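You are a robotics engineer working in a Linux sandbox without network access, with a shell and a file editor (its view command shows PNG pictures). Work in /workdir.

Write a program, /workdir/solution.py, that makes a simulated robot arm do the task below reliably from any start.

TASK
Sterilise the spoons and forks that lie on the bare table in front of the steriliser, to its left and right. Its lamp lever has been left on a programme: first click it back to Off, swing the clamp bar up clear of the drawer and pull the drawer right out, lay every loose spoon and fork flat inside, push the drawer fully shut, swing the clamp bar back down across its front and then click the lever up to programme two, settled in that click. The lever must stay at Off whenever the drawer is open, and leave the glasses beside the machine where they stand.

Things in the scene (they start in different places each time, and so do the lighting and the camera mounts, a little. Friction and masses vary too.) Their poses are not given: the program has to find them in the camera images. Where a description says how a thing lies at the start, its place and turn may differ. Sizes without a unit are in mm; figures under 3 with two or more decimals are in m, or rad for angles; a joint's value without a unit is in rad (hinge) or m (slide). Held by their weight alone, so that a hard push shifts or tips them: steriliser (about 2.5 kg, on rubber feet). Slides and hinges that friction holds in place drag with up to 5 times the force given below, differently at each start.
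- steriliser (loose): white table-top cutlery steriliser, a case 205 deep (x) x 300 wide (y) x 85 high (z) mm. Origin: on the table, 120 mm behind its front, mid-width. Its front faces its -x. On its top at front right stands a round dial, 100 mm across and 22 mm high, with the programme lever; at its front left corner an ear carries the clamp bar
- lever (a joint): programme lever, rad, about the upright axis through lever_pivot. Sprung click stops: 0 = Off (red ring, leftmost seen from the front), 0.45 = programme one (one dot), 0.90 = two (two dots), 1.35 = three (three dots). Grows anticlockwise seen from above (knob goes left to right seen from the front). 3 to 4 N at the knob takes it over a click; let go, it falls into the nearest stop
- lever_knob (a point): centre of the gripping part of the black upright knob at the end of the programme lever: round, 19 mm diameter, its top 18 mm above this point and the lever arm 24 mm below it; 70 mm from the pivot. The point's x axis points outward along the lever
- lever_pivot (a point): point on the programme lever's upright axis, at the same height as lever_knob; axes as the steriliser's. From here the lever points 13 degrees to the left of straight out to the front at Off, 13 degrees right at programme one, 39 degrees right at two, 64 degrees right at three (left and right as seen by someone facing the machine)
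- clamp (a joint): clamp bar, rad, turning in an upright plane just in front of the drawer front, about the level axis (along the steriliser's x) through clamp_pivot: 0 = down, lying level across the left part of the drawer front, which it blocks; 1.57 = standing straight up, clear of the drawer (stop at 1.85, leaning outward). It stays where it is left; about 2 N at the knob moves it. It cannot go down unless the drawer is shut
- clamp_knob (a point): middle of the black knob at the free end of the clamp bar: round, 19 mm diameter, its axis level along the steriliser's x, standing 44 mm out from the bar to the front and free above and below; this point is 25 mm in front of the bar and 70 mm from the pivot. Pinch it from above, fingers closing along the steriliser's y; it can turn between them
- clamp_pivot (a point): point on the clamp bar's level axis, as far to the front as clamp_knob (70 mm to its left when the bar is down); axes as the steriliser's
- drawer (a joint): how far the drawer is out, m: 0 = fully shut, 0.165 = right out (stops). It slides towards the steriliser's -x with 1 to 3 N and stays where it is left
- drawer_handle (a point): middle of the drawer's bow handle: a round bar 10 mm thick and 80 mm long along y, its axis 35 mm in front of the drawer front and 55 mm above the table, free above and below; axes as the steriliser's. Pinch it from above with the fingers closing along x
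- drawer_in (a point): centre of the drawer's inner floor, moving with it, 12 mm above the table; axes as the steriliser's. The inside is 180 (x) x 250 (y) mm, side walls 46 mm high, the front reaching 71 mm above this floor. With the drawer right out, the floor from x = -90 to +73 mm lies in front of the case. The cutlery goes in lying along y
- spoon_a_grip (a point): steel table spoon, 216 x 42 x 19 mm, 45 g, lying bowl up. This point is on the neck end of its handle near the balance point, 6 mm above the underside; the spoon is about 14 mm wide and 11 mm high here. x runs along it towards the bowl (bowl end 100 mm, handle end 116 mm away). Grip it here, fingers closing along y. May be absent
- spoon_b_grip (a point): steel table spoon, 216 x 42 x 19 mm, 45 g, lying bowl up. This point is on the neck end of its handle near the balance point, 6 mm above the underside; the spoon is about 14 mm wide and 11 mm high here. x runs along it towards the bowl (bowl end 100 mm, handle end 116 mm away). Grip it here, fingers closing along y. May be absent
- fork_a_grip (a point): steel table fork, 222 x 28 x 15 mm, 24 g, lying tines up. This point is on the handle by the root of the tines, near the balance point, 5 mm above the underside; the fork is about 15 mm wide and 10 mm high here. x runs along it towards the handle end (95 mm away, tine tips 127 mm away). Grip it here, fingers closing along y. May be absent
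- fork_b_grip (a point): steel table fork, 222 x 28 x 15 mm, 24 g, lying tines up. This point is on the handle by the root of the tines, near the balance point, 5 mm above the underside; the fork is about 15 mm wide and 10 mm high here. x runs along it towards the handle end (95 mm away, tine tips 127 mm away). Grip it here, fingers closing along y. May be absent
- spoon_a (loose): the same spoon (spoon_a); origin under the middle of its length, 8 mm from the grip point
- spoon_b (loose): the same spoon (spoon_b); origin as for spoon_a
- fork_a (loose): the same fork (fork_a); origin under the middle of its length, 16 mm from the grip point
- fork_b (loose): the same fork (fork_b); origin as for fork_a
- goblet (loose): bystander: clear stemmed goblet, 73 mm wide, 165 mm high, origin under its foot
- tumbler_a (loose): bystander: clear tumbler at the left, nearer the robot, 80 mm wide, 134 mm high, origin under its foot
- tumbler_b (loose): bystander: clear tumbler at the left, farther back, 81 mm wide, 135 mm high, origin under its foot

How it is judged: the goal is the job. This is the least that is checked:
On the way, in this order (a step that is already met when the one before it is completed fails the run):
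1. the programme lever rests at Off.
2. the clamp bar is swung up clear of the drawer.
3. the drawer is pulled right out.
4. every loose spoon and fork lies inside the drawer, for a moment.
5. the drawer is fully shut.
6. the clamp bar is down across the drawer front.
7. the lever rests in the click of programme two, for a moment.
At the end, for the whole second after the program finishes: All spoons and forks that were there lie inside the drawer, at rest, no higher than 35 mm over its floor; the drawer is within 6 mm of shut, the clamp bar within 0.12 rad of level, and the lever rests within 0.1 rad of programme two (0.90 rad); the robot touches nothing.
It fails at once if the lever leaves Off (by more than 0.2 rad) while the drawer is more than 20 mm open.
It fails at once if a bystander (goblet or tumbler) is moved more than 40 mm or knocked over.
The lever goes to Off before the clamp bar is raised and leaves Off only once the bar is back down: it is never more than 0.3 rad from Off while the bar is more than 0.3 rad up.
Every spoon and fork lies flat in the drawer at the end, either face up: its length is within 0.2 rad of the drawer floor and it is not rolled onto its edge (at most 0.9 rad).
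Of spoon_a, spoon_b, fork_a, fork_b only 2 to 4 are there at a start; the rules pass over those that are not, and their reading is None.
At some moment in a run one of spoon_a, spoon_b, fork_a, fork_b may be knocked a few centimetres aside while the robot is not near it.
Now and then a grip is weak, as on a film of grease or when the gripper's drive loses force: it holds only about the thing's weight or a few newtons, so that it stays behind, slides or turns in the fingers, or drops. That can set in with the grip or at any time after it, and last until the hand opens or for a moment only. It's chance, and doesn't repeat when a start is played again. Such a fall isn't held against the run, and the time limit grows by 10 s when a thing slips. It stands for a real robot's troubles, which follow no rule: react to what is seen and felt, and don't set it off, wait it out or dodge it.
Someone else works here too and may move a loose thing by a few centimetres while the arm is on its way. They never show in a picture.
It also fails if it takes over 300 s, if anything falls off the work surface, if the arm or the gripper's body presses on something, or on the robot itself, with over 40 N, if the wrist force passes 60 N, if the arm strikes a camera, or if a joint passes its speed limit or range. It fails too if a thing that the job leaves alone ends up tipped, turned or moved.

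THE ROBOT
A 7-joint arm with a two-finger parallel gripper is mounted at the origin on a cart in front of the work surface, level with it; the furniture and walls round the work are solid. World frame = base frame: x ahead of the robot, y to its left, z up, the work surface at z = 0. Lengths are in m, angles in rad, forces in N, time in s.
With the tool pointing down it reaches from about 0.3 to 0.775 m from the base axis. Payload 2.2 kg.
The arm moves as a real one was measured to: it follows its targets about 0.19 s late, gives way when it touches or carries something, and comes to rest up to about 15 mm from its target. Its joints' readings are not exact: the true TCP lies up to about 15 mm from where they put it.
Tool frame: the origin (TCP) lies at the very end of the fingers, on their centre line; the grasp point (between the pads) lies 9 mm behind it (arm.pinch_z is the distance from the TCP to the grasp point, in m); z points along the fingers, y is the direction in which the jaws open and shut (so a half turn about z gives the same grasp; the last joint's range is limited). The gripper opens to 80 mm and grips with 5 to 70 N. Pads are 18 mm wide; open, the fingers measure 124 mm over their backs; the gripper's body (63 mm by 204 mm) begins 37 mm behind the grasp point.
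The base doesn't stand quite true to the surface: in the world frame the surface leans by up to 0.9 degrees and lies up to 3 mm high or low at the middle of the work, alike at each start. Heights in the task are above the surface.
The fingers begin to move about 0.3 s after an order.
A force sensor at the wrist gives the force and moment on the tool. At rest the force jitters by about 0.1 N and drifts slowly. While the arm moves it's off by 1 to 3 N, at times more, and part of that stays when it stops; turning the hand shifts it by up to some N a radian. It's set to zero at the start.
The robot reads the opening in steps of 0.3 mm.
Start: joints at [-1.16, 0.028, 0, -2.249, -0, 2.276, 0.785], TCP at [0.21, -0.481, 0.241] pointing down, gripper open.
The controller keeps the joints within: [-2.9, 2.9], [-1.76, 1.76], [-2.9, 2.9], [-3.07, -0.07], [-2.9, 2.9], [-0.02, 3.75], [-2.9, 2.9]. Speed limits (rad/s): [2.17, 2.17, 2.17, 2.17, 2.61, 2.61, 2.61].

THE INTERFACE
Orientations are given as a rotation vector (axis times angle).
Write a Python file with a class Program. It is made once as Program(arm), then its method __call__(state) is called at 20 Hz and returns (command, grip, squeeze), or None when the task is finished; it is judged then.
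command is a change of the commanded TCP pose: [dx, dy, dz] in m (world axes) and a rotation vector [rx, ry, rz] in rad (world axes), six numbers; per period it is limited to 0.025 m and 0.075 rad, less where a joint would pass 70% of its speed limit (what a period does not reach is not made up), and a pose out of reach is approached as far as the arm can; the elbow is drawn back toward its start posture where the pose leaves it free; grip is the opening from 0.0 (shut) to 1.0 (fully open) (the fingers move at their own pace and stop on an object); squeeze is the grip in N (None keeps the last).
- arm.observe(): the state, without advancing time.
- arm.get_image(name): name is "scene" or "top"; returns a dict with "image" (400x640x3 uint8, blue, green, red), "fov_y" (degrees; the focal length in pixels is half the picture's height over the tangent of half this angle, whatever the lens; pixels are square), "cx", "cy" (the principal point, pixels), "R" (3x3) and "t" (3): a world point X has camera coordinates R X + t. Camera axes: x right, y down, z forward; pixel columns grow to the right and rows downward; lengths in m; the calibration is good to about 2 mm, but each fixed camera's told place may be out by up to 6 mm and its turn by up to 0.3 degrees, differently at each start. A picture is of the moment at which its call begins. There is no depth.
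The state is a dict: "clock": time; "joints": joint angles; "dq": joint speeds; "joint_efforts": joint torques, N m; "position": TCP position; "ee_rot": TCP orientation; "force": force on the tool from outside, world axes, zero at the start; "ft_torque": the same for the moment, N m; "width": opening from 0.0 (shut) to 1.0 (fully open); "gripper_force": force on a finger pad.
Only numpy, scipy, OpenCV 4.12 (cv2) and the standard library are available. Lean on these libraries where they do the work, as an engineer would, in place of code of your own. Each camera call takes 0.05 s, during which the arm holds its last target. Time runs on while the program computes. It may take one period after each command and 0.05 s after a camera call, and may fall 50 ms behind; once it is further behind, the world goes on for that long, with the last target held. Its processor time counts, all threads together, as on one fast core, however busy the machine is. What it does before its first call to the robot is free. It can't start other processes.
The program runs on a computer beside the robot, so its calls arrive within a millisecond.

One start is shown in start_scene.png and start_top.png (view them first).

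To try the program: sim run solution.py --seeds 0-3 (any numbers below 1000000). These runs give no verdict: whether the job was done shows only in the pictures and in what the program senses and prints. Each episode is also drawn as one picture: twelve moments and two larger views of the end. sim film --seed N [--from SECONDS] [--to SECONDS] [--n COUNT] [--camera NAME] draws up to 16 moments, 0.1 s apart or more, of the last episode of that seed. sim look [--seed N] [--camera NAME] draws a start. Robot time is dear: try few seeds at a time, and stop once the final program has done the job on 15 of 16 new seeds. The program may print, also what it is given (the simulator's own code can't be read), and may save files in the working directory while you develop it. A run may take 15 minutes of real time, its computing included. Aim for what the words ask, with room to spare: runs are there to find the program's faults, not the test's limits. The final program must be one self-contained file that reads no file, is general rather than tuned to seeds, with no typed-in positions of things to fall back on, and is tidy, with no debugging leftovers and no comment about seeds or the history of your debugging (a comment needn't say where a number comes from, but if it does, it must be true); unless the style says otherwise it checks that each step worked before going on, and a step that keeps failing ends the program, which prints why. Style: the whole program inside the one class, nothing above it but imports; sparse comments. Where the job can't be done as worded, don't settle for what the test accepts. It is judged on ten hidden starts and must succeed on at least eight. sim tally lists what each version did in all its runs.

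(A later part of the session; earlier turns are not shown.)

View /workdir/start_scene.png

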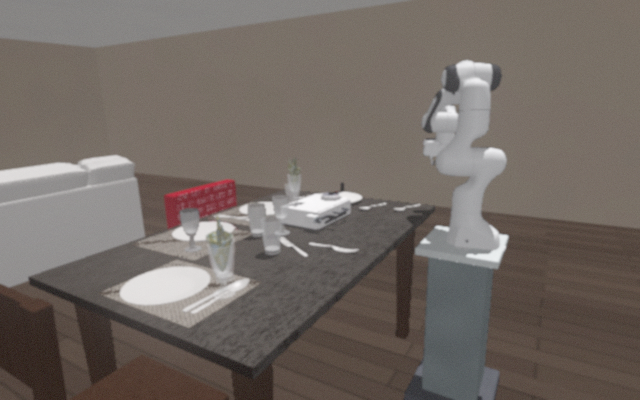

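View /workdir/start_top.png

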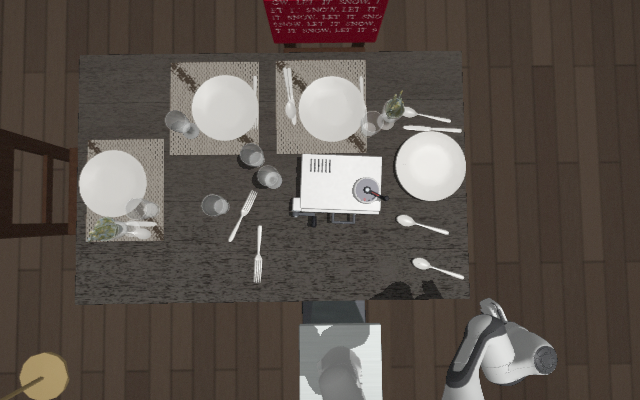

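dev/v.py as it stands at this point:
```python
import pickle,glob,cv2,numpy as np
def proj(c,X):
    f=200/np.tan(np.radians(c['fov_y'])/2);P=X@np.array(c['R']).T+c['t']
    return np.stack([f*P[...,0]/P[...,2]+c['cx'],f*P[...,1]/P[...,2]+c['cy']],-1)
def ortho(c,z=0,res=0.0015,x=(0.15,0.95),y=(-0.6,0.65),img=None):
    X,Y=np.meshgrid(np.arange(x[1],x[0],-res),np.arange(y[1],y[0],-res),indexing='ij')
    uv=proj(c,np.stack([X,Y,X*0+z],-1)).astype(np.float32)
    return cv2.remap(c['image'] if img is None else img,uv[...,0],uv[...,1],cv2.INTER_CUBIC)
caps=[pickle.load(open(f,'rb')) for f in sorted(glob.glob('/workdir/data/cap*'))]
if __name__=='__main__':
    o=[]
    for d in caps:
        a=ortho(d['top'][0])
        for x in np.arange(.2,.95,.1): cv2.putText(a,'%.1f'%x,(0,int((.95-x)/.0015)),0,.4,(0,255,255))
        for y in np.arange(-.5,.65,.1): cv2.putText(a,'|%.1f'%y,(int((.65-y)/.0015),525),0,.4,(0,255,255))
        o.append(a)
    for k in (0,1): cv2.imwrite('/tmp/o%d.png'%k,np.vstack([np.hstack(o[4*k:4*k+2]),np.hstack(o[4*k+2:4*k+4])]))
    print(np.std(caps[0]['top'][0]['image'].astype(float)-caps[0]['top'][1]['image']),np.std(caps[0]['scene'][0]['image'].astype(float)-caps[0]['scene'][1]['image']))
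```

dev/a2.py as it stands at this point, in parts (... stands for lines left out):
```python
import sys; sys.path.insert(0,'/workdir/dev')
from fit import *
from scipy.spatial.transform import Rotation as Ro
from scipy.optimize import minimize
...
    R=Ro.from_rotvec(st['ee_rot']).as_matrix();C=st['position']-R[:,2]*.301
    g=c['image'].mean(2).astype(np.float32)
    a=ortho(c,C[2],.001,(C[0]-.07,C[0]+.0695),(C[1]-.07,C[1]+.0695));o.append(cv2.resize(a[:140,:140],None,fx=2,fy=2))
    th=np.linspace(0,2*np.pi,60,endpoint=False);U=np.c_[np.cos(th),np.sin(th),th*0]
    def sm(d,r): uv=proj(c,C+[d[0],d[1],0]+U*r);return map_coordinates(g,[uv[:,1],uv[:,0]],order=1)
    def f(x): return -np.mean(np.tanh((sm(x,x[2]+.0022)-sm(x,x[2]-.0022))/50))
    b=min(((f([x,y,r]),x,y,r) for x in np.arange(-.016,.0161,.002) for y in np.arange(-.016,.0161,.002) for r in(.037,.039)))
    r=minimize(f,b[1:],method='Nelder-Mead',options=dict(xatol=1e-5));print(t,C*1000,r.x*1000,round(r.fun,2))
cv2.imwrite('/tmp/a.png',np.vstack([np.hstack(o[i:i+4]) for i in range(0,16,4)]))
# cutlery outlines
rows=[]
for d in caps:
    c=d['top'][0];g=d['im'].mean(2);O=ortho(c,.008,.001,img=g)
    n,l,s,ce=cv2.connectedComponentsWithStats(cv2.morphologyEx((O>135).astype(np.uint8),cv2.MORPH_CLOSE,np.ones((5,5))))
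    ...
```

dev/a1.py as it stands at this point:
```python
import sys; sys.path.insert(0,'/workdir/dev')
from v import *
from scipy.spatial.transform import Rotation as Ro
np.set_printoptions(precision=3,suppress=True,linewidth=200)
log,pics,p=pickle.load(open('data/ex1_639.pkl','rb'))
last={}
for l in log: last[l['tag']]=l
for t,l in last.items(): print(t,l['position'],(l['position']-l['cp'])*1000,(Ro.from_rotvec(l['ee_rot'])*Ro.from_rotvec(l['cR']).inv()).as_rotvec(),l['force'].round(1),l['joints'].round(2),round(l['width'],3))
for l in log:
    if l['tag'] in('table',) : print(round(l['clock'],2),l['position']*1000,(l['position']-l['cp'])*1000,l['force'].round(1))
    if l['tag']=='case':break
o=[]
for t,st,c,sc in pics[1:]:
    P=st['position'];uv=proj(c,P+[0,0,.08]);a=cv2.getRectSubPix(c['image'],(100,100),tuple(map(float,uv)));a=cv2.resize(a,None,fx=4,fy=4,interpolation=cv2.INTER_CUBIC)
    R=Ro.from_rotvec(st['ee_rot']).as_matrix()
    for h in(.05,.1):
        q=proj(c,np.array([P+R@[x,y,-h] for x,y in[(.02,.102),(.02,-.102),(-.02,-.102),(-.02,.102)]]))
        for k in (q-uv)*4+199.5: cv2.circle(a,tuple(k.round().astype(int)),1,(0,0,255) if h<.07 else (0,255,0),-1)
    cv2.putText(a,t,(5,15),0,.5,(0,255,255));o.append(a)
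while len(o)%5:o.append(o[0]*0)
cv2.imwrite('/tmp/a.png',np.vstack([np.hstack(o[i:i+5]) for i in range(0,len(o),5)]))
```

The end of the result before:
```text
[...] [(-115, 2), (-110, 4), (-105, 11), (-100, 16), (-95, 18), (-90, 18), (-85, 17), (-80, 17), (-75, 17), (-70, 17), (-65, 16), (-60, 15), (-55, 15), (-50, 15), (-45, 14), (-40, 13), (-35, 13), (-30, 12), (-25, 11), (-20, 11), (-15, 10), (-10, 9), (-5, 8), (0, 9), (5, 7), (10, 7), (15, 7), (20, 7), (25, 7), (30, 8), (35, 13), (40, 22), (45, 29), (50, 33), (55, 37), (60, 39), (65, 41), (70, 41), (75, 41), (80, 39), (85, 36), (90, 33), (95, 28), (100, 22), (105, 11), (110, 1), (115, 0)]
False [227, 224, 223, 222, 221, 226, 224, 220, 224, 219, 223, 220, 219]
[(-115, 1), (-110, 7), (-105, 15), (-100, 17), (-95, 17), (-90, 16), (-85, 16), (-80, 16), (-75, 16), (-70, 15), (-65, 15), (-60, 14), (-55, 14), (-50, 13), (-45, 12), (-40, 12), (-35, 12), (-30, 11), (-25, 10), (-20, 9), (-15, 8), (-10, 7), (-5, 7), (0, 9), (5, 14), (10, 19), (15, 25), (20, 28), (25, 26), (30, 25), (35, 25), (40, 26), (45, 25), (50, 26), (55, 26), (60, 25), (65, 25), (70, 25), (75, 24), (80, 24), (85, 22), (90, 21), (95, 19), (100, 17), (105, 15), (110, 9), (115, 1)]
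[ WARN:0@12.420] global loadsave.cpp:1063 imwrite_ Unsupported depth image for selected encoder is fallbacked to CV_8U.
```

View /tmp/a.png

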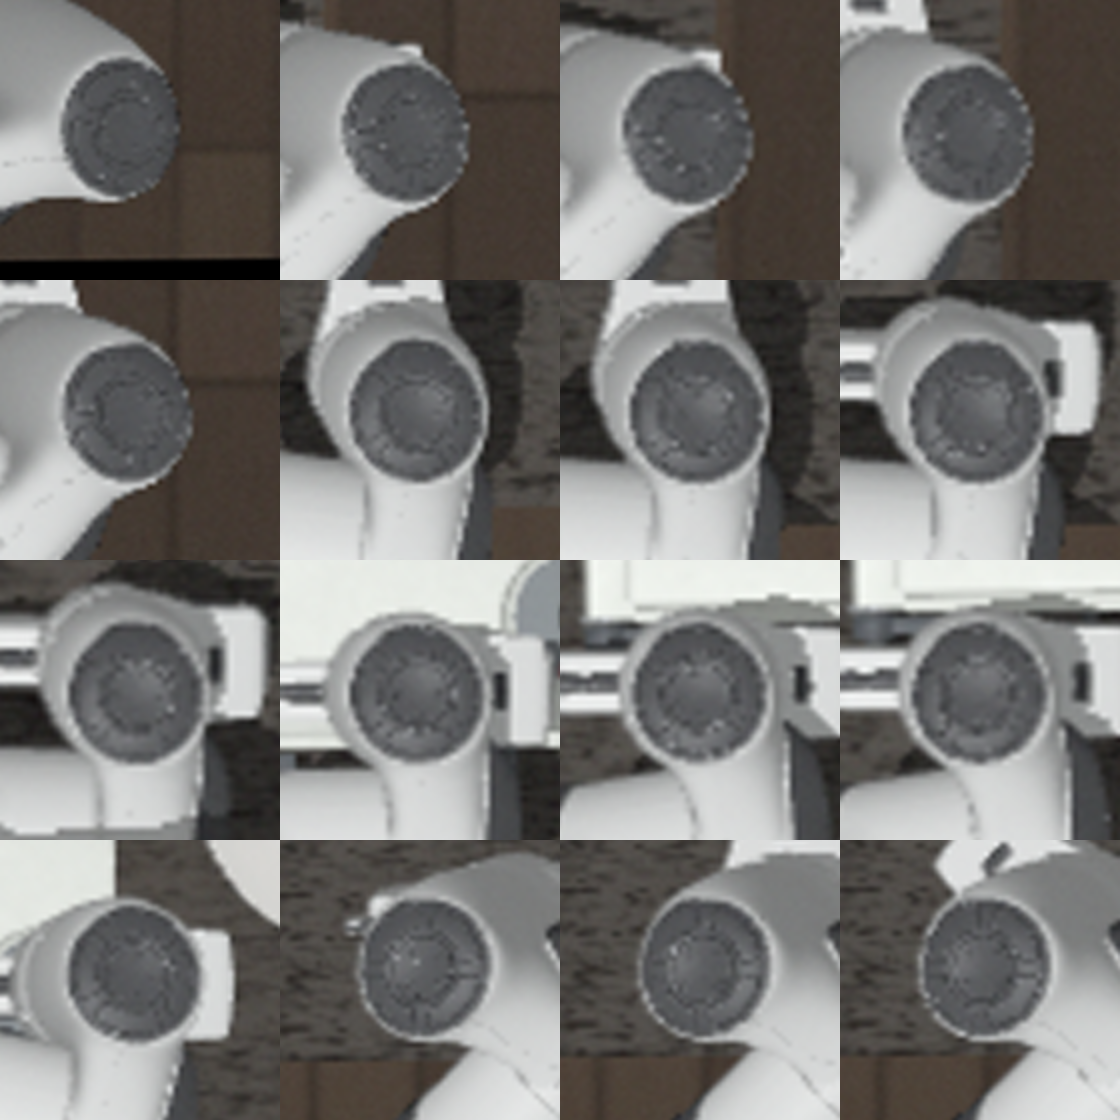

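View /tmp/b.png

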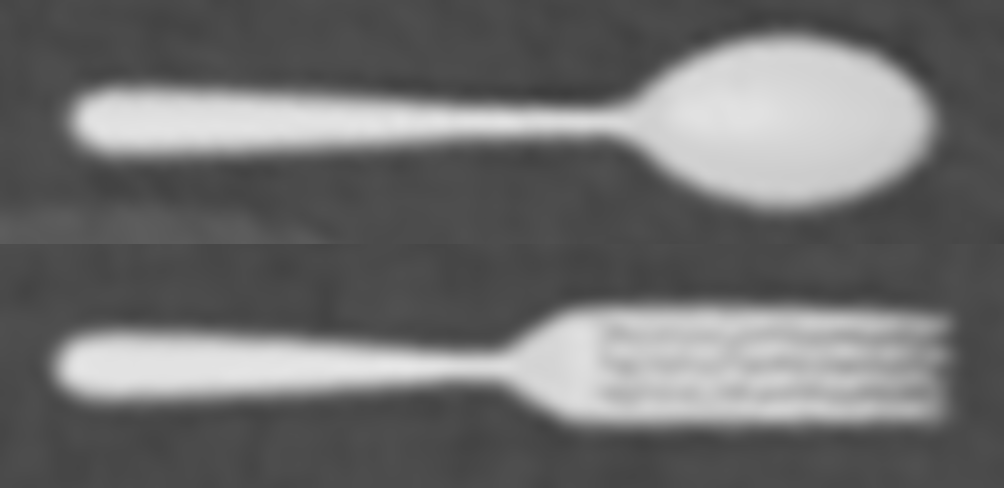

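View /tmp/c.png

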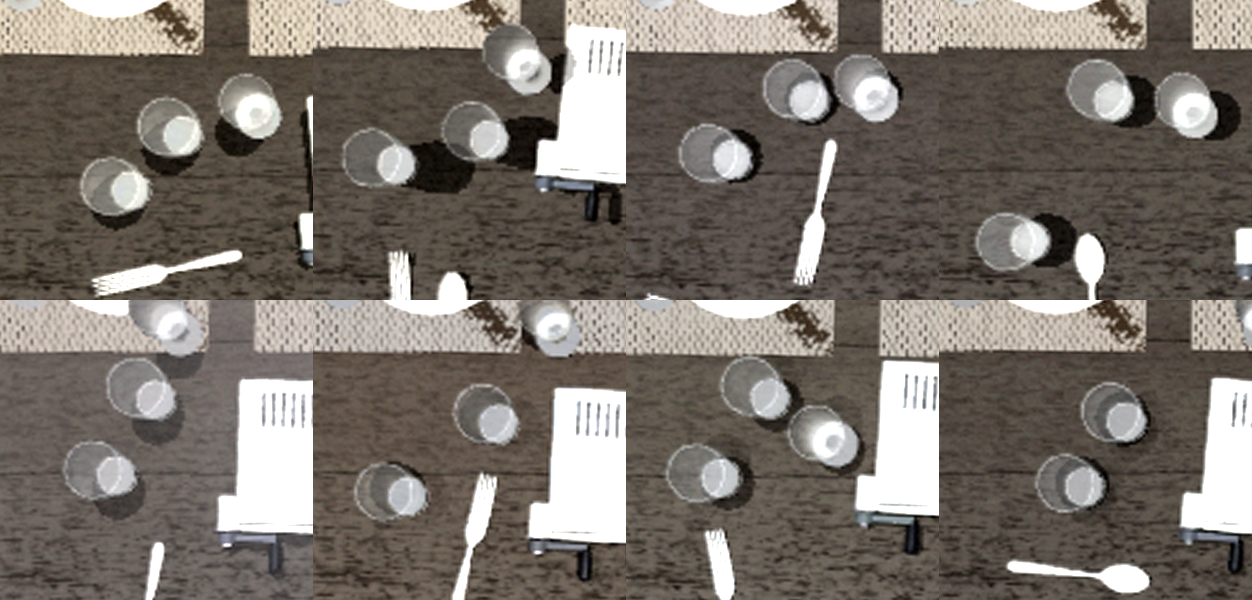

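```bash
cd /workdir; cat > solution.py <<'E'
import itertools

import cv2
import numpy as np
from scipy.ndimage import map_coordinates
from scipy.optimize import least_squares, minimize
from scipy.spatial.transform import Rotation


class Program:
    """Loads and starts the steriliser.

    Plans are made in the world as the top camera sees it, heights above the table.
    `shift` turns such a point into the arm's own readings: its x and y come from
    watching the round cap on the wrist, its z from touch.
    """

    DT = 0.05
    JAW = 0.08
    SAFE_Z = 0.195
    CARRY_Z = 0.105
    RELEASE_Z = 0.042  # the gripper's body is longer than the drawer's opening and stops it here
    CAP_HEIGHT, CAP_RADIUS = 0.292, 0.034

    # The steriliser, in its own frame.
    TOP = 0.085
    LEVER_PIVOT = np.array([-0.045, -0.095, 0.138])
    LEVER_OFF = np.radians(180 - 13)
    PROGRAMME_TWO = 0.9
    CLAMP_PIVOT = np.array([-0.171, 0.165, 0.055])
    CLAMP_UP = 1.62
    CRANK = 0.07
    HANDLE = np.array([-0.167, -0.015, 0.055])
    FRONT = -0.132
    STROKE = 0.165
    LANES = (-0.246, -0.161)

    # Outline (mm from the middle towards the head, mm wide), grip point, and how far it may be shifted.
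    CUTLERY = {
        "spoon": dict(at=(-108, -102, -92, -50, 0, 28, 35, 45, 58, 72, 88, 100, 108),
                      wide=(4, 15, 18, 15, 8, 7, 13, 29, 38, 42, 34, 22, 4),
                      grip=0.008, shifts=(0, 0.01, -0.01, -0.02, -0.03, -0.04)),
        "fork": dict(at=(-111, -106, -98, -50, -5, 2, 18, 80, 111),
                     wide=(5, 15, 17, 13, 7, 10, 28, 27, 22),
                     grip=-0.016, shifts=(0, 0.01, -0.01, -0.02, -0.03, -0.04)),
    }

    class Failure(Exception):
        pass

    def __init__(self, arm):
        self.arm = arm
        self.steps = None
        self.shift = np.zeros(3)
        self.trim = np.zeros(3)
        self.opening, self.squeeze = self.JAW, 20.0
        self.case = None
        self.drawer = 0.0
        self.glasses = []

    def __call__(self, state):
        self.state = state
        if self.steps is None:
            self.target = np.array(state["position"], float)
            self.turn = Rotation.from_rotvec(state["ee_rot"])
            self.yaw = self.hand_yaw()
            self.steps = self.job()
        try:
            return next(self.steps)
        except StopIteration:
            return None
        except self.Failure as why:
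            self.say(f"giving up: {why}")
            return None

    def say(self, text):
        print(f"[{self.state['clock']:5.1f} s] {text}")

    # ------------------------------------------------------------------ the job

    def job(self):
        self.look()
        self.glasses = self.find_glasses()
        self.count = len(self.find_cutlery())
        self.say(f"steriliser at {self.case.round(3)}, {self.count} pieces, lever at {self.lever_angle():.2f}")
        lever = self.lever_angle()
        yield from self.feel_height()
        yield from self.set_lever(lever, 0.0)
        yield from self.set_clamp(0.0, self.CLAMP_UP)
        yield from self.set_drawer(self.STROKE)
        yield from self.load()
        yield from self.set_drawer(0.0)
        yield from self.set_clamp(self.CLAMP_UP, 0.0)
        yield from self.set_lever(0.0, self.PROGRAMME_TWO)
        self.say("done")

    def feel_height(self):
        self.opening = 0.0
        spot = (-0.085, 0.02)
        for _ in range(3):
            yield from self.hover((*spot, 0.14), 0.0)
            yield from self.servo(self.on_case((*spot, self.TOP + 0.025)), 0.08, tol=0.004)
            if not (yield from self.servo(self.on_case((*spot, self.TOP - 0.025)), 0.02)):
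                if abs(self.tcp()[2] - self.TOP) < 0.022:
                    self.shift[2] += self.tcp()[2] - self.TOP
                    return
        raise self.Failure("cannot feel the top of the steriliser")

    def lever_point(self, angle):
        a = self.LEVER_OFF + angle
        return self.LEVER_PIVOT + (self.CRANK * np.cos(a), self.CRANK * np.sin(a), -0.010)

    def set_lever(self, angle, goal):
        for _ in range(4):
            yaw = self.LEVER_OFF - np.pi + (angle + goal) / 2
            self.opening = 0.05
            yield from self.hover((*self.lever_point(angle)[:2], 0.18), self.LEVER_OFF - np.pi + angle)
            if (yield from self.pinch(self.on_case(self.lever_point(angle)), 0.019, 20)):
                base = self.tcp() - self.on_case(self.lever_point(angle))
                end = goal + np.copysign(0.06, goal - angle)
                for a in self.ramp(angle, end, 0.7):
                    yield self.aim(self.on_case(self.lever_point(a)) + base, self.case[2] + self.LEVER_OFF - np.pi + a)
                    if self.load_on_hand() > 18:
                        break
                yield from self.pause(0.4)
            yield from self.let_go(0.045)
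            yield from self.rise(self.SAFE_Z)
            yield from self.hover(self.clamp_point(0.0) * (1, 1, 0) + (0, 0, 0.16), 0.0)
            angle = self.lever_angle()
            self.say(f"lever at {angle:.2f}")
            if abs(angle - goal) < 0.12:
                return
        raise self.Failure("the lever does not reach its click")

    def clamp_point(self, angle):
        return self.CLAMP_PIVOT + (0, -self.CRANK * np.cos(angle), self.CRANK * np.sin(angle) - 0.012)

    def set_clamp(self, angle, goal):
        for _ in range(4):
            self.opening = 0.045
            yield from self.hover((*self.clamp_point(angle)[:2], 0.16), 0.0)
            if (yield from self.pinch(self.on_case(self.clamp_point(angle)), 0.019, 25)):
                base = self.tcp() - self.on_case(self.clamp_point(angle))
                for a in self.ramp(angle, goal + np.copysign(0.1, goal - angle), 0.6):
                    yield self.aim(self.on_case(self.clamp_point(a)) + base)
                    if self.load_on_hand() > 30:
                        break
                yield from self.pause(0.4)
            self.say(f"clamp end {self.in_case(self.tcp()).round(4)} {self.gap():.4f}")
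            yield from self.let_go(0.045)
            yield from self.rise(0.16)
            yield from self.hover(self.HANDLE * (1, 1, 0) + (0, 0, 0.16), np.pi / 2)
            return
        raise self.Failure("the clamp bar does not move")

    def set_drawer(self, goal):
        for _ in range(4):
            self.opening = 0.028
            handle = self.HANDLE - (self.drawer, 0, 0.007)
            yield from self.hover((*handle[:2], 0.16), np.pi / 2)
            if (yield from self.pinch(self.on_case(handle), 0.010, 40)):
                yield from self.slide_drawer(goal)
            yield from self.let_go(0.024)
            yield from self.rise(0.16)
            self.drawer = goal
            return
        raise self.Failure("the drawer does not move")

    def slide_drawer(self, goal):
        distance = abs(goal - self.drawer)
        way = (self.on_case((self.drawer - goal, 0, 0)) - self.on_case((0, 0, 0))) / distance
        start, drags, sent = self.tcp(), [], 0.0
        for tick in itertools.count():
            left = distance - (self.tcp() - start) @ way
            drag = -(self.force() - self.rest) @ way
            if 0.015 < left < distance - 0.005:
                drags.append(drag)
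            usual = np.median(drags[-20:]) if drags else 15.0
            if drag > usual + (4 if left < 0.008 else 10) or left < -0.01 or sent > distance + 0.05:
                break
            sent += self.DT * min(0.01 + 0.008 * tick, np.clip(1.8 * (left - 0.012), 0.015, 0.08))
            yield self.aim(start + way * sent)
        self.say(f"drawer left {left:.4f} drag {usual:.1f} {drag:.1f}")

    def load(self):
        lanes = list(enumerate(np.linspace(*self.LANES, self.count)))
        for _ in range(self.count + 5):
            yield from self.hover((-0.22, 0.0, self.SAFE_Z), None)
            pieces = self.find_cutlery()
            if not pieces:
                break
            plan = self.plan_pick(pieces, lanes)
            self.say(f"{plan}")
            if (yield from self.pick(plan)) and (yield from self.place(plan)):
                lanes.remove(plan["lane"])
        yield from self.travel(self.on_case((-0.25, -0.33, self.SAFE_Z)), None)
        yield from self.pause(0.4)
        self.look()

    def pick(self, plan):
        self.opening = plan["opening"]
        spot = plan["spot"]
        yield from self.travel((*spot, 0.13), plan["yaw"])
        yield from self.pause(0.4)
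        self.look()
        yield from self.servo((*spot, 0.03), 0.1, tol=0.004)
        touched = not (yield from self.servo((*spot, -0.025), 0.02))
        self.say(f"touch {self.tcp().round(4)} shift {self.shift.round(4)}")
        floor = self.tcp()[2]
        yield from self.relax()
        yield from self.close(40)
        self.say(f"gap {self.gap():.4f}")
        if touched and 0.003 < self.gap() < 0.032:
            yield from self.glide((*spot, floor + 0.05), speed=0.1)
            if self.gap() > 0.003:
                return True
        yield from self.let_go(plan["opening"])
        yield from self.rise(self.SAFE_Z)
        return False

    def place(self, plan):
        lane = plan["lane"][1]
        side = np.sign(self.in_case(self.tcp())[1])
        yield from self.rise(self.CARRY_Z)
        self.trim[:] = 0
        yield from self.glide(self.on_case((-0.245, 0.3 * side, self.CARRY_Z)), plan["drop_yaw"])
        yield from self.glide(self.on_case((-0.245, plan["head"] * plan["along"], self.CARRY_Z)))
        yield from self.pause(0.4)
        self.look()
        y = plan["head"] * plan["along"]
        yield from self.servo(self.on_case((lane, y, self.CARRY_Z)), 0.1)
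        ok = yield from self.servo(self.on_case((lane, y, self.RELEASE_Z)), 0.04)
        self.say(f"place {ok} {self.in_case(self.tcp()).round(4)} gap {self.gap():.4f}")
        yield from self.let_go(self.gap() + 0.01)
        yield from self.rise(0.12)
        return True

    # ------------------------------------------------------------------ planning

    def plan_pick(self, pieces, lanes):
        piece = min(pieces, key=lambda p: np.linalg.norm(p["centre"] - self.on_case((-0.2, 0, 0))[:2]))
        shape = self.CUTLERY[piece["kind"]]
        others = [p for p in pieces if p is not piece]
        axis = self.unit(piece["angle"])
        across = self.unit(piece["angle"] + np.pi / 2)
        best = None
        for slide, aside, opening in itertools.product(shape["shifts"], (0, 0.01, -0.01), (0.065, 0.05, 0.036)):
            if opening / 2 - abs(aside) < 0.014:
                continue
            spot = piece["centre"] + axis * (shape["grip"] + slide) + across * aside
            room = self.clearance(self.hand_points(spot, 0.0, piece["angle"], opening), others)
            cost = 5 * max(0.018 - room, 0) + abs(slide) + abs(aside) + 0.2 * (0.065 - opening)
            if best is None or cost < best[0]:
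                best = cost, dict(spot=spot, opening=opening, along=shape["grip"] + slide, room=room)
        plan = dict(best[1], kind=piece["kind"])

        # Heads alternate from lane to lane; of the ways to do that, turn the wrist least.
        azimuth = np.arctan2(plan["spot"][1], plan["spot"][0])
        ways = []
        for lane, half_turns, drop in itertools.product(lanes, range(-2, 3), (1, -1)):
            yaw = piece["angle"] + half_turns * np.pi
            head = drop * (-1) ** half_turns
            if -1.85 < yaw - azimuth < 3.4 and head == (-1) ** lane[0]:
                drop_yaw = self.case[2] + drop * np.pi / 2
                cost = abs(drop_yaw - yaw) + 0.5 * abs(yaw - self.yaw)
                ways.append((cost, dict(lane=lane, yaw=yaw, drop_yaw=drop_yaw, head=head)))
        return dict(plan, **min(ways, key=lambda way: way[0])[1])

    def hand_points(self, spot, z, yaw, opening):
        """Points on the fingers, the gripper's body and the wrist."""
        body = [(x, y, 0.046) for x in (-0.03, 0, 0.03) for y in np.linspace(-0.102, 0.102, 13)]
        fingers = [(x, s * (opening / 2 + back), h) for x in (-0.009, 0.009) for s in (1, -1)
                   for back, h in ((0, 0), (0.012, 0), (0.022, 0.03))]
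        wrist = [(*(0.046 * self.unit(a)), 0.11) for a in np.linspace(0, 2 * np.pi, 12, endpoint=False)]
        return self.placed((*spot, yaw), body + fingers + wrist) + (0, 0, z)

    def clearance(self, points, pieces=()):
        """Least distance from the points to the glasses, the steriliser and the given pieces."""
        gaps = [np.maximum(np.hypot(*(points[:, :2] - glass).T) - 0.042, points[:, 2] - 0.167) for glass in self.glasses]
        local = self.in_case(points)
        front = self.FRONT - self.drawer
        boxes = [((self.FRONT, -0.15, -1), (0.085, 0.15, self.TOP)),
                 ((front, -0.135, -1), (self.FRONT, 0.135, 0.058)),
                 ((front, -0.145, -1), (front + 0.012, 0.145, 0.083)),
                 ((front - 0.04, -0.06, -1), (front, 0.03, 0.06)),
                 ((-0.152, 0.15, -1), (-0.08, 0.18, self.TOP)),
                 ((-0.19, 0.15, 0.11), (-0.135, 0.185, 0.137)),
                 ((-0.152, 0.15, -1), (-0.135, 0.185, 0.137)),
                 ((-0.125, -0.145, -1), (0.005, -0.045, 0.157))]
        gaps += [np.maximum(np.subtract(low, local), local - high).max(1) for low, high in boxes]
        for piece in pieces:
            along, aside = self.relative((*piece["centre"], piece["angle"]), points)[:, :2].T
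            shape = self.CUTLERY[piece["kind"]]
            half = np.interp(along * 1000, shape["at"], shape["wide"]) / 2000
            gaps.append(np.max([abs(aside) - half, abs(along) - 0.111, points[:, 2] - 0.015], 0) + 0.006)
        return np.min(gaps)

    # ------------------------------------------------------------------ motion

    def tcp(self):
        return self.state["position"] - self.shift

    def force(self):
        return np.array(self.state["force"])

    def load_on_hand(self):
        return np.linalg.norm(self.force() - self.rest)

    def gap(self):
        return self.state["width"] * self.JAW

    def hand_yaw(self):
        x = Rotation.from_rotvec(self.state["ee_rot"]).as_matrix()[:, 0]
        return np.arctan2(x[1], x[0])

    def aim(self, point, yaw=None):
        """One period's order, for a hand that points down."""
        self.yaw = self.yaw if yaw is None else yaw
        step = point + self.shift + self.trim - self.target
        step *= min(1, 0.024 / max(np.linalg.norm(step), 1e-9))
        turn = Rotation.from_euler("xz", (np.pi, self.yaw))
        spin = (turn * self.turn.inv()).as_rotvec()
        spin *= min(1, 0.074 / max(np.linalg.norm(spin), 1e-9))
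        self.target = self.target + step
        self.turn = Rotation.from_rotvec(spin) * self.turn
        return np.r_[step, spin], float(np.clip(self.opening / self.JAW, 0, 1)), float(self.squeeze)

    def aimed(self):
        return self.target - self.shift - self.trim

    def pause(self, seconds):
        for _ in range(round(seconds / self.DT)):
            yield self.aim(self.aimed())

    def ramp(self, start, end, speed):
        u = np.linspace(0, 1, int(max(abs(end - start) / speed, 0.3) / self.DT) + 2)[1:]
        return start + (end - start) * u * u * (3 - 2 * u)

    def glide(self, goal, yaw=None, speed=0.22):
        start, goal, yaw0 = self.aimed(), np.array(goal, float), self.yaw
        turn = 0.0 if yaw is None else yaw - yaw0
        swing = np.arctan2(goal[1], goal[0]) - np.arctan2(start[1], start[0])
        seconds = max(np.linalg.norm(goal - start) / speed, abs(turn) / 0.95, abs(turn - swing) / 1.05, 0.01)
        for u in self.ramp(0, 1, 1 / seconds):
            yield self.aim(start + u * (goal - start), yaw0 + u * turn)

    def rise(self, z):
        if self.aimed()[2] < z - 0.002:
            yield from self.glide((*self.aimed()[:2], z), speed=0.18)

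    def travel(self, goal, yaw):
        """Go to a point, over the top of everything unless it is close by."""
        self.trim[:] = 0
        if np.linalg.norm(self.aimed()[:2] - goal[:2]) > 0.03:
            yield from self.rise(self.SAFE_Z - 0.015)
            yield from self.glide((*goal[:2], max(goal[2], self.SAFE_Z)), yaw)
        yield from self.glide(goal, yaw)

    def hover(self, local, yaw):
        """Stop over a point of the steriliser and take a fresh look at it."""
        for _ in range(3):
            goal = self.on_case(local)
            yield from self.travel(goal, None if yaw is None else self.case[2] + yaw)
            yield from self.pause(0.45)
            self.look()
            if np.linalg.norm(self.on_case(local) - goal) < 0.008:
                break
        yield from self.glide(self.on_case(local), None if yaw is None else self.case[2] + yaw)

    def servo(self, goal, speed, tol=0.0015, guard=5.0):
        """Creep to a point, trimming away the arm's error. False if it meets something on the way down."""
        goal, rest, pressed = np.array(goal, float), self.force(), 0
        point = self.aimed()
        trail = [point] * 5
        for _ in range(int((np.linalg.norm(goal - point) / speed + 2.0) / self.DT)):
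            to_go = np.linalg.norm(goal - point)
            point = point + (goal - point) * min(1, speed * self.DT / max(to_go, 1e-9))
            trail = trail[1:] + [point]
            arrived = np.allclose(trail[0], goal)
            error = trail[0] - self.tcp()
            if arrived and np.abs(error).max() < tol:
                break
            self.trim = np.clip(self.trim + 0.12 * np.clip(error, -0.006, 0.006) * (1, 1, arrived), -0.025, 0.025)
            yield self.aim(point)
            pressed = pressed + 1 if (self.force() - rest)[2] > guard else 0
            if pressed == 2:
                return False
        return True

    def relax(self):
        """Stop pressing: aim at where the hand is."""
        self.trim[:] = 0
        yield self.aim(self.tcp())

    def close(self, squeeze):
        self.opening, self.squeeze = 0.0, squeeze
        yield from self.pause(0.45)
        yield from self.fingers_rest()

    def fingers_rest(self):
        for _ in range(20):
            before = self.gap()
            yield from self.pause(0.1)
            if abs(self.gap() - before) < 0.0005:
                break

    def pinch(self, point, thickness, squeeze):
        """Come down round a knob or bar and grip it."""
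        yield from self.servo((*point[:2], point[2] + 0.035), 0.1, tol=0.002)
        self.rest = self.force()
        if not (yield from self.servo(point, 0.045, guard=8)):
            return False
        yield from self.close(squeeze)
        self.say(f"pinch gap {self.gap():.4f} off {(self.in_case(self.tcp()) - self.in_case(point)).round(4)} f {(self.force() - self.rest).round(1)} shift {self.shift.round(4)}")
        yield from self.relax()
        return abs(self.gap() - thickness) < 0.005

    def let_go(self, opening):
        yield from self.relax()
        yield from self.pause(0.15)
        self.opening = opening
        yield from self.pause(0.45)
        yield from self.fingers_rest()

    # ------------------------------------------------------------------ geometry

    @staticmethod
    def unit(angle):
        return np.array([np.cos(angle), np.sin(angle)])

    @staticmethod
    def placed(pose, points):
        """Points given in the frame pose = (x, y, yaw), in the world."""
        points = np.array(points, float)
        c, s = np.cos(pose[2]), np.sin(pose[2])
        points[..., :2] = points[..., :2] @ np.array([[c, s], [-s, c]]) + pose[:2]
        return points

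    @staticmethod
    def relative(pose, points):
        points = np.array(points, float)
        c, s = np.cos(pose[2]), np.sin(pose[2])
        points[..., :2] = (points[..., :2] - pose[:2]) @ np.array([[c, -s], [s, c]])
        return points

    def on_case(self, points):
        return self.placed(self.case, points)

    def in_case(self, points):
        return self.relative(self.case, points)

    @staticmethod
    def mesh(xs, ys, z):
        x, y = np.meshgrid(xs, ys, indexing="ij")
        return np.stack([x, y, np.full_like(x, z)], -1)

    # ------------------------------------------------------------------ vision

    def look(self):
        self.state = self.arm.observe()
        self.camera = self.arm.get_image("top")
        self.grey = self.camera["image"].astype(np.float32).mean(2)
        self.find_case()
        self.find_wrist()

    def sample(self, points, image=None):
        """The picture's brightness at world points."""
        cam = self.camera
        seen = points @ np.transpose(cam["R"]) + cam["t"]
        focal = self.grey.shape[0] / 2 / np.tan(np.radians(cam["fov_y"]) / 2)
        u = focal * seen[..., 0] / seen[..., 2] + cam["cx"]
        v = focal * seen[..., 1] / seen[..., 2] + cam["cy"]
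        return map_coordinates(self.grey if image is None else image, [v, u], order=1, mode="nearest")

    def find_case(self):
        """Fit the back and side edges of the white top, which the arm seldom hides."""
        if self.case is not None and self.fit_case(self.case):
            return
        res = 0.004
        grid = self.mesh(np.arange(0.25, 1.1, res), np.arange(-0.5, 0.55, res), self.TOP)
        view = self.sample(grid)
        patch = self.mesh(np.arange(-50, 51) * res, np.arange(-50, 51) * res, 0.0)
        found = []
        for yaw in np.arange(-0.5, 0.51, 0.04):
            x, y, _ = np.moveaxis(self.relative((0, 0, yaw), patch), -1, 0)
            depth = np.maximum(x - 0.085, abs(y) - 0.15)
            inner, outer = ((x > -0.08) & (abs(depth - d) < 0.008) for d in (-0.008, 0.008))
            template = (inner / inner.sum() - outer / outer.sum()).astype(np.float32)
            _, score, _, (j, i) = cv2.minMaxLoc(cv2.matchTemplate(view, template, cv2.TM_CCORR))
            found.append((score, *grid[i + 50, j + 50, :2], yaw))
        if not self.fit_case(np.array(max(found)[1:])) and self.case is None:
            raise self.Failure("cannot see the steriliser")

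    def fit_case(self, pose):
        back = [(0.0843, y, 1, 0) for y in np.linspace(-0.14, 0.14, 40)]
        sides = [(x, 0.1493 * s, 0, s) for s in (1, -1) for x in np.linspace(-0.07, 0.075, 24)]
        edge, normal = np.hsplit(np.array(back + sides), 2)
        steps = np.linspace(-0.014, 0.014, 57)
        rays = edge[:, None] + normal[:, None] * steps[:, None]
        rays = np.concatenate([rays, np.full_like(rays[..., :1], self.TOP)], -1)
        slope = np.c_[normal, edge[:, 0] * normal[:, 1] - edge[:, 1] * normal[:, 0]]
        for _ in range(3):
            values = self.sample(self.placed(pose, rays))
            inside, outside = values[:, :8].mean(1), values[:, -12:-4].mean(1)
            good = inside > 1.3 * outside + 10
            if good.sum() < 25:
                return False
            share = (values - outside[:, None])[good] / (inside - outside)[good, None]
            offset = steps[0] + (np.clip(share, 0, 1).sum(1) - 0.5) * 0.0005
            fit = least_squares(lambda d: slope[good] @ d - offset, np.zeros(3), loss="cauchy", f_scale=0.001)
            pose = np.r_[self.placed(pose, fit.x[:2]), pose[2] + fit.x[2]]
        facing = normal[good][abs(fit.fun) < 0.003]
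        if facing[:, 0].sum() < 20 or abs(facing[:, 1]).sum() < 14:
            return False
        self.case = pose
        return True

    def find_wrist(self):
        """Compare the dark cap above the hand with where the joints put it."""
        down = Rotation.from_rotvec(self.state["ee_rot"]).as_matrix()[:, 2]
        centre = self.state["position"] - down * self.CAP_HEIGHT - (0, 0, self.shift[2])
        ring = np.c_[self.unit(np.linspace(0, 2 * np.pi, 48, endpoint=False)).T, np.zeros(48)]

        def misfit(shift):
            middle = centre - np.concatenate([shift, 0 * shift[..., :1]], -1)[..., None, :]
            outer, inner = (self.sample(middle + ring * (self.CAP_RADIUS + d)) for d in (0.002, -0.002))
            return -np.tanh((outer - inner) / 50).mean(-1)

        span = np.arange(-0.03, 0.0301, 0.002)
        tries = self.mesh(span, span, 0.0)[..., :2].reshape(-1, 2)
        first = tries[misfit(tries).argmin()]
        fit = minimize(misfit, first, method="Nelder-Mead",
                       options=dict(xatol=1e-4, initial_simplex=first + [(0, 0), (0.001, 0), (0, 0.001)]))
        self.cap = fit.fun
        if fit.fun < -0.35:
            self.shift[:2] = fit.x

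    def lever_angle(self):
        angles = np.arange(-0.25, 1.6, 0.01)
        arm = np.array([(r, w) for r in np.linspace(0.016, 0.056, 12) for w in (-0.004, 0, 0.004)])
        green = self.camera["image"][..., 1].astype(np.float32)
        rays = np.array([self.placed((*self.LEVER_PIVOT[:2], self.LEVER_OFF + a), arm) for a in angles])
        rays = np.concatenate([rays, np.full_like(rays[..., :1], 0.116)], -1)
        return angles[self.sample(self.on_case(rays), green).mean(1).argmin()]

    def table_view(self, res):
        grid = self.mesh(np.arange(0.12, 0.92, res), np.arange(-0.7, 0.8, res), 0.008)
        return grid, self.sample(grid)

    def find_glasses(self):
        """Glasses show as grey discs, their thick bottoms, on the dark table."""
        res = 0.003
        grid, view = self.table_view(res)
        disc = cv2.getStructuringElement(cv2.MORPH_ELLIPSE, (15, 15))
        solid = cv2.erode(cv2.blur(view, (2, 2)), disc)
        table = np.median(view[60:180, 70:430])
        wide = cv2.morphologyEx(view, cv2.MORPH_OPEN, cv2.getStructuringElement(cv2.MORPH_ELLIPSE, (35, 35)))
        mask = (solid > 1.3 * table) & (wide < 1.5 * table) & (self.in_case(grid)[..., 1] > 0.18) & (grid[..., 0] > 0.3)
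        _, _, _, centres = cv2.connectedComponentsWithStats(mask.astype(np.uint8))
        return [grid[0, 0, :2] + res * centre[::-1] for centre in centres[1:]]

    def outline(self, kind, along, aside, soft):
        """How much of a piece covers points given in its own frame, 0 to 1."""
        shape = self.CUTLERY[kind]
        half = np.interp(along * 1000, shape["at"], shape["wide"]) / 2000
        depth = np.minimum(half - abs(aside), shape["at"][-1] / 1000 - abs(along))
        return np.clip(0.5 + depth / soft, 0, 1)

    def find_cutlery(self):
        """Match spoon and fork outlines to the narrow bright shapes within reach."""
        res = 0.004
        grid, view = self.table_view(res)
        ground = cv2.morphologyEx(cv2.blur(view, (3, 3)), cv2.MORPH_OPEN, np.ones((15, 15), np.uint8))
        bright = np.clip((view / (ground + 5) - 1.3) / 0.9, 0, 1)
        patch = self.mesh(np.arange(-31, 32) * res, np.arange(-31, 32) * res, 0.0)
        angles = np.linspace(-np.pi, np.pi, 90, endpoint=False)
        scores = []
        for angle in angles:
            along, aside, _ = np.moveaxis(self.relative((0, 0, angle), patch), -1, 0)
            core, rim = (((abs(aside) < w) & (abs(along) < 0.108 + w)).astype(np.float32) for w in (0.005, 0.012))
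            flank = ((abs(abs(aside) - 0.018) < 0.005) & (abs(along + 0.055) < 0.05)).astype(np.float32)
            scores.append(cv2.filter2D(bright, -1, core / core.sum() - 0.7 * flank / flank.sum()))
        turn, score = np.argmax(scores, 0), np.max(scores, 0)
        reach = np.hypot(grid[..., 0], grid[..., 1])
        score[(reach < 0.25) | (reach > 0.8)] = 0
        pieces = []
        for _ in range(14):
            best = np.unravel_index(score.argmax(), score.shape)
            if score[best] < 0.45:
                break
            pose = np.r_[grid[best][:2], angles[turn[best]]]
            along, aside, _ = np.moveaxis(self.relative(pose, grid), -1, 0)
            score[(abs(along) < 0.13) & (abs(aside) < 0.02)] = 0
            piece = max((self.fit_piece(kind, pose + (0, 0, flip)) for kind in self.CUTLERY for flip in (0, np.pi)),
                        key=lambda p: p["match"])
            self.tried.append(piece) if hasattr(self, "tried") else None
            if piece["match"] > 0.68 and all(np.linalg.norm(piece["centre"] - p["centre"]) > 0.015 for p in pieces):
                pieces.append(piece)
        return pieces

    def fit_piece(self, kind, pose):
        points = self.mesh(np.arange(-0.12, 0.121, 0.003), np.arange(-0.03, 0.031, 0.003), 0.008).reshape(-1, 3)
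        points = points[self.outline(kind, points[:, 0], points[:, 1], 0.022) > 0]
        model = self.outline(kind, points[:, 0], points[:, 1], 0.005)
        model = (model - model.mean()) / model.std()

        def misfit(p):
            seen = np.log(self.sample(self.placed(p, points)) + 20)
            return -np.mean(seen * model) / seen.std()

        start = min((pose + (*(d * self.unit(pose[2])), 0) for d in np.arange(-0.03, 0.031, 0.006)), key=misfit)
        fit = minimize(misfit, start, method="Nelder-Mead", options=dict(
            xatol=3e-4, fatol=1e-3, initial_simplex=start + np.r_[np.zeros((1, 3)), np.diag([0.003, 0.003, 0.03])]))
        return dict(kind=kind, centre=fit.x[:2], angle=(fit.x[2] + np.pi) % (2 * np.pi) - np.pi, match=-fit.fun)
E
cat > dev/off.py <<'E'
import sys,time; sys.path[:0]=['/workdir/dev','/workdir']
from v import *
from solution import Program
np.set_printoptions(precision=4,suppress=True,linewidth=200)
class A:
    def observe(s): return s.st
    def get_image(s,n): return s.c
def see(st,c,P=None):
    a=A();a.st=st;a.c=c
    if P is None:P=Program(a)
    P.arm=a;P.look();return P
def draw(P,pieces):
    o=ortho(P.camera);f=lambda p:(int((.65-p[1])/.0015),int((.95-p[0])/.0015))
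    for g in P.glasses: cv2.circle(o,f(g),27,(0,255,0))
    for p in pieces:
        u=P.unit(p['angle'])*.11;cv2.arrowedLine(o,f(p['centre']-u),f(p['centre']+u),(0,0,255) if p['kind']=='spoon' else (255,0,0));cv2.putText(o,'%.2f'%p['match'],f(p['centre']),0,.5,(0,255,255))
    return o
def tile(o,n,path,s=1):
    o=list(o)
    while len(o)%n:o.append(o[0]*0)
    cv2.imwrite(path,cv2.resize(np.vstack([np.hstack(o[i:i+n]) for i in range(0,len(o),n)]),None,fx=s,fy=s,interpolation=cv2.INTER_AREA))
if __name__=='__main__':
    o=[]
    for d in caps:
        t=time.process_time();P=see(d['st'],d['top'][0]);t1=time.process_time();P.glasses=P.find_glasses();P.tried=[];ps=P.find_cutlery()
        print(P.case,P.shift,round(P.cap,2),round(P.lever_angle(),2),[round(p['match'],2) for p in P.tried],round(t1-t,2),round(time.process_time()-t1,2));o.append(draw(P,ps))
    tile(o,3,'/tmp/a.png',.8)
    P=None
    for t,st,c,sc in pickle.load(open('data/ex1_639.pkl','rb'))[1]:
        P=see(st,c,P);P.tried=[];P.find_cutlery();print(t,P.case,P.shift,round(P.cap,2),round(P.lever_angle(),2),[round(p['match'],2) for p in P.tried])
E
python3 dev/off.py
```

View /tmp/a.png

```text
[ 0.6745 -0.0016  0.0952] [ 0.0008 -0.0081  0.    ] -0.44 0.89 [np.float64(0.95), np.float64(0.96), np.float64(0.96), np.float64(0.45), np.float64(0.46)] 0.27 5.68
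[ 0.7473  0.0862 -0.1006] [-0.0042 -0.0005  0.    ] -0.47 0.51 [np.float64(0.96), np.float64(0.92), np.float64(0.96), np.float64(0.95), np.float64(0.45), np.float64(0.45), np.float64(0.4), np.float64(0.45), np.float64(0.33), np.float64(0.55), np.float64(0.51)] 0.12 5.53
[ 0.7452 -0.0473 -0.0221] [-0.0012  0.0066  0.    ] -0.44 0.88 [np.float64(0.95), np.float64(0.95), np.float64(0.98)] 0.16 4.75
[ 0.6395 -0.0066  0.0101] [-0.0019 -0.0017  0.    ] -0.47 0.91 [np.float64(0.96), np.float64(0.97), np.float64(0.77)] 0.17 4.68
[ 0.6807  0.1019 -0.0292] [-0.0018  0.0038  0.    ] -0.39 1.35 [np.float64(0.95), np.float64(0.96), np.float64(0.49)] 0.17 4.79
[ 0.6644  0.1022 -0.0546] [ 0.0001 -0.0035  0.    ] -0.41 0.43 [np.float64(0.95), np.float64(0.95), np.float64(0.53)] 0.17 4.63
[ 0.7029  0.0823 -0.0604] [ 0.0041 -0.0067  0.    ] -0.43 0.45 [np.float64(0.94), np.float64(0.97), np.float64(0.96), np.float64(0.58), np.float64(0.69)] 0.16 4.73
[ 0.6744  0.0616 -0.09  ] [-0.0032 -0.0001  0.    ] -0.43 0.89 [np.float64(0.96), np.float64(0.96), np.float64(0.98)] 0.23 4.93
 [ 0.6395 -0.0066  0.01  ] [-0.0021 -0.0017  0.    ] -0.46 0.91 [np.float64(0.96), np.float64(0.97), np.float64(0.77)]
m0 [ 0.6395 -0.0066  0.01  ] [-0.002  -0.0015  0.    ] -0.44 0.91 [np.float64(0.96), np.float64(0.61), np.float64(0.52), np.float64(0.53), np.float64(0.63), np.float64(0.5), np.float64(0.39), np.float64(0.77), np.float64(0.47)]
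m1 [ 0.6395 -0.0066  0.0099] [-0.0024 -0.0011  0.    ] -0.45 0.91 [np.float64(0.96), np.float64(0.59), np.float64(0.42), np.float64(0.52), np.float64(0.77)]
m2 [ 0.6395 -0.0066  0.01  ] [-0.002  -0.0026  0.    ] -0.47 0.91 [np.float64(0.96), np.float64(0.55), np.float64(0.54), np.float64(0.45), np.float64(0.5), np.float64(0.77), np.float64(0.52)]
m3 [ 0.6395 -0.0066  0.01  ] [-0.0024 -0.002   0.    ] -0.45 0.91 [np.float64(0.96), np.float64(0.61), np.float64(0.65), np.float64(0.54), np.float64(0.51), np.float64(0.43), np.float64(0.52), np.float64(0.77), np.float64(0.52)]
m4 [ 0.6395 -0.0066  0.01  ] [-0.003  -0.0016  0.    ] -0.83 0.91 [np.float64(0.96), np.float64(0.97), np.float64(0.75), np.float64(0.77)]
m5 [ 0.6395 -0.0066  0.01  ] [-0.0019 -0.0012  0.    ] -0.84 0.91 [np.float64(0.96), np.float64(0.97), np.float64(0.56), np.float64(0.77)]
m6 [ 0.6395 -0.0066  0.0101] [-0.0021 -0.0013  0.    ] -0.84 0.91 [np.float64(0.96), np.float64(0.97), np.float64(0.55), np.float64(0.56), np.float64(0.77)]
m7 [ 0.6395 -0.0066  0.01  ] [-0.0019 -0.0018  0.    ] -0.82 0.91 [np.float64(0.96), np.float64(0.97), np.float64(0.52), np.float64(0.54), np.float64(0.77)]
case [ 0.6395 -0.0066  0.01  ] [-0.0025 -0.0015  0.    ] -0.87 0.91 [np.float64(0.96), np.float64(0.97), np.float64(0.72), np.float64(0.52), np.float64(0.47), np.float64(0.77)]
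cknob [ 0.6395 -0.0066  0.0099] [-0.0027 -0.0008  0.    ] -0.86 0.91 [np.float64(0.96), np.float64(0.97), np.float64(0.77)]
cknob [ 0.6395 -0.0066  0.0099] [-0.0025 -0.0009  0.    ] -0.85 0.91 [np.float64(0.96), np.float64(0.97), np.float64(0.77)]
hub [ 0.6395 -0.0066  0.0092] [-0.002  -0.0016  0.    ] -0.86 1.59 [np.float64(0.96), np.float64(0.97), np.float64(0.58), np.float64(0.55), np.float64(0.56), np.float64(0.77)]
n0 [ 0.6395 -0.0066  0.0099] [-0.0046  0.0006  0.    ] -0.65 0.91 [np.float64(0.97), np.float64(0.73)]
n1 [ 0.6395 -0.0066  0.01  ] [-0.0048  0.0006  0.    ] -0.61 0.91 [np.float64(0.93), np.float64(0.97), np.float64(0.76)]
n2 [ 0.6395 -0.0066  0.0099] [-0.0046  0.0009  0.    ] -0.61 0.91 [np.float64(0.97), np.float64(0.89), np.float64(0.54)]
```

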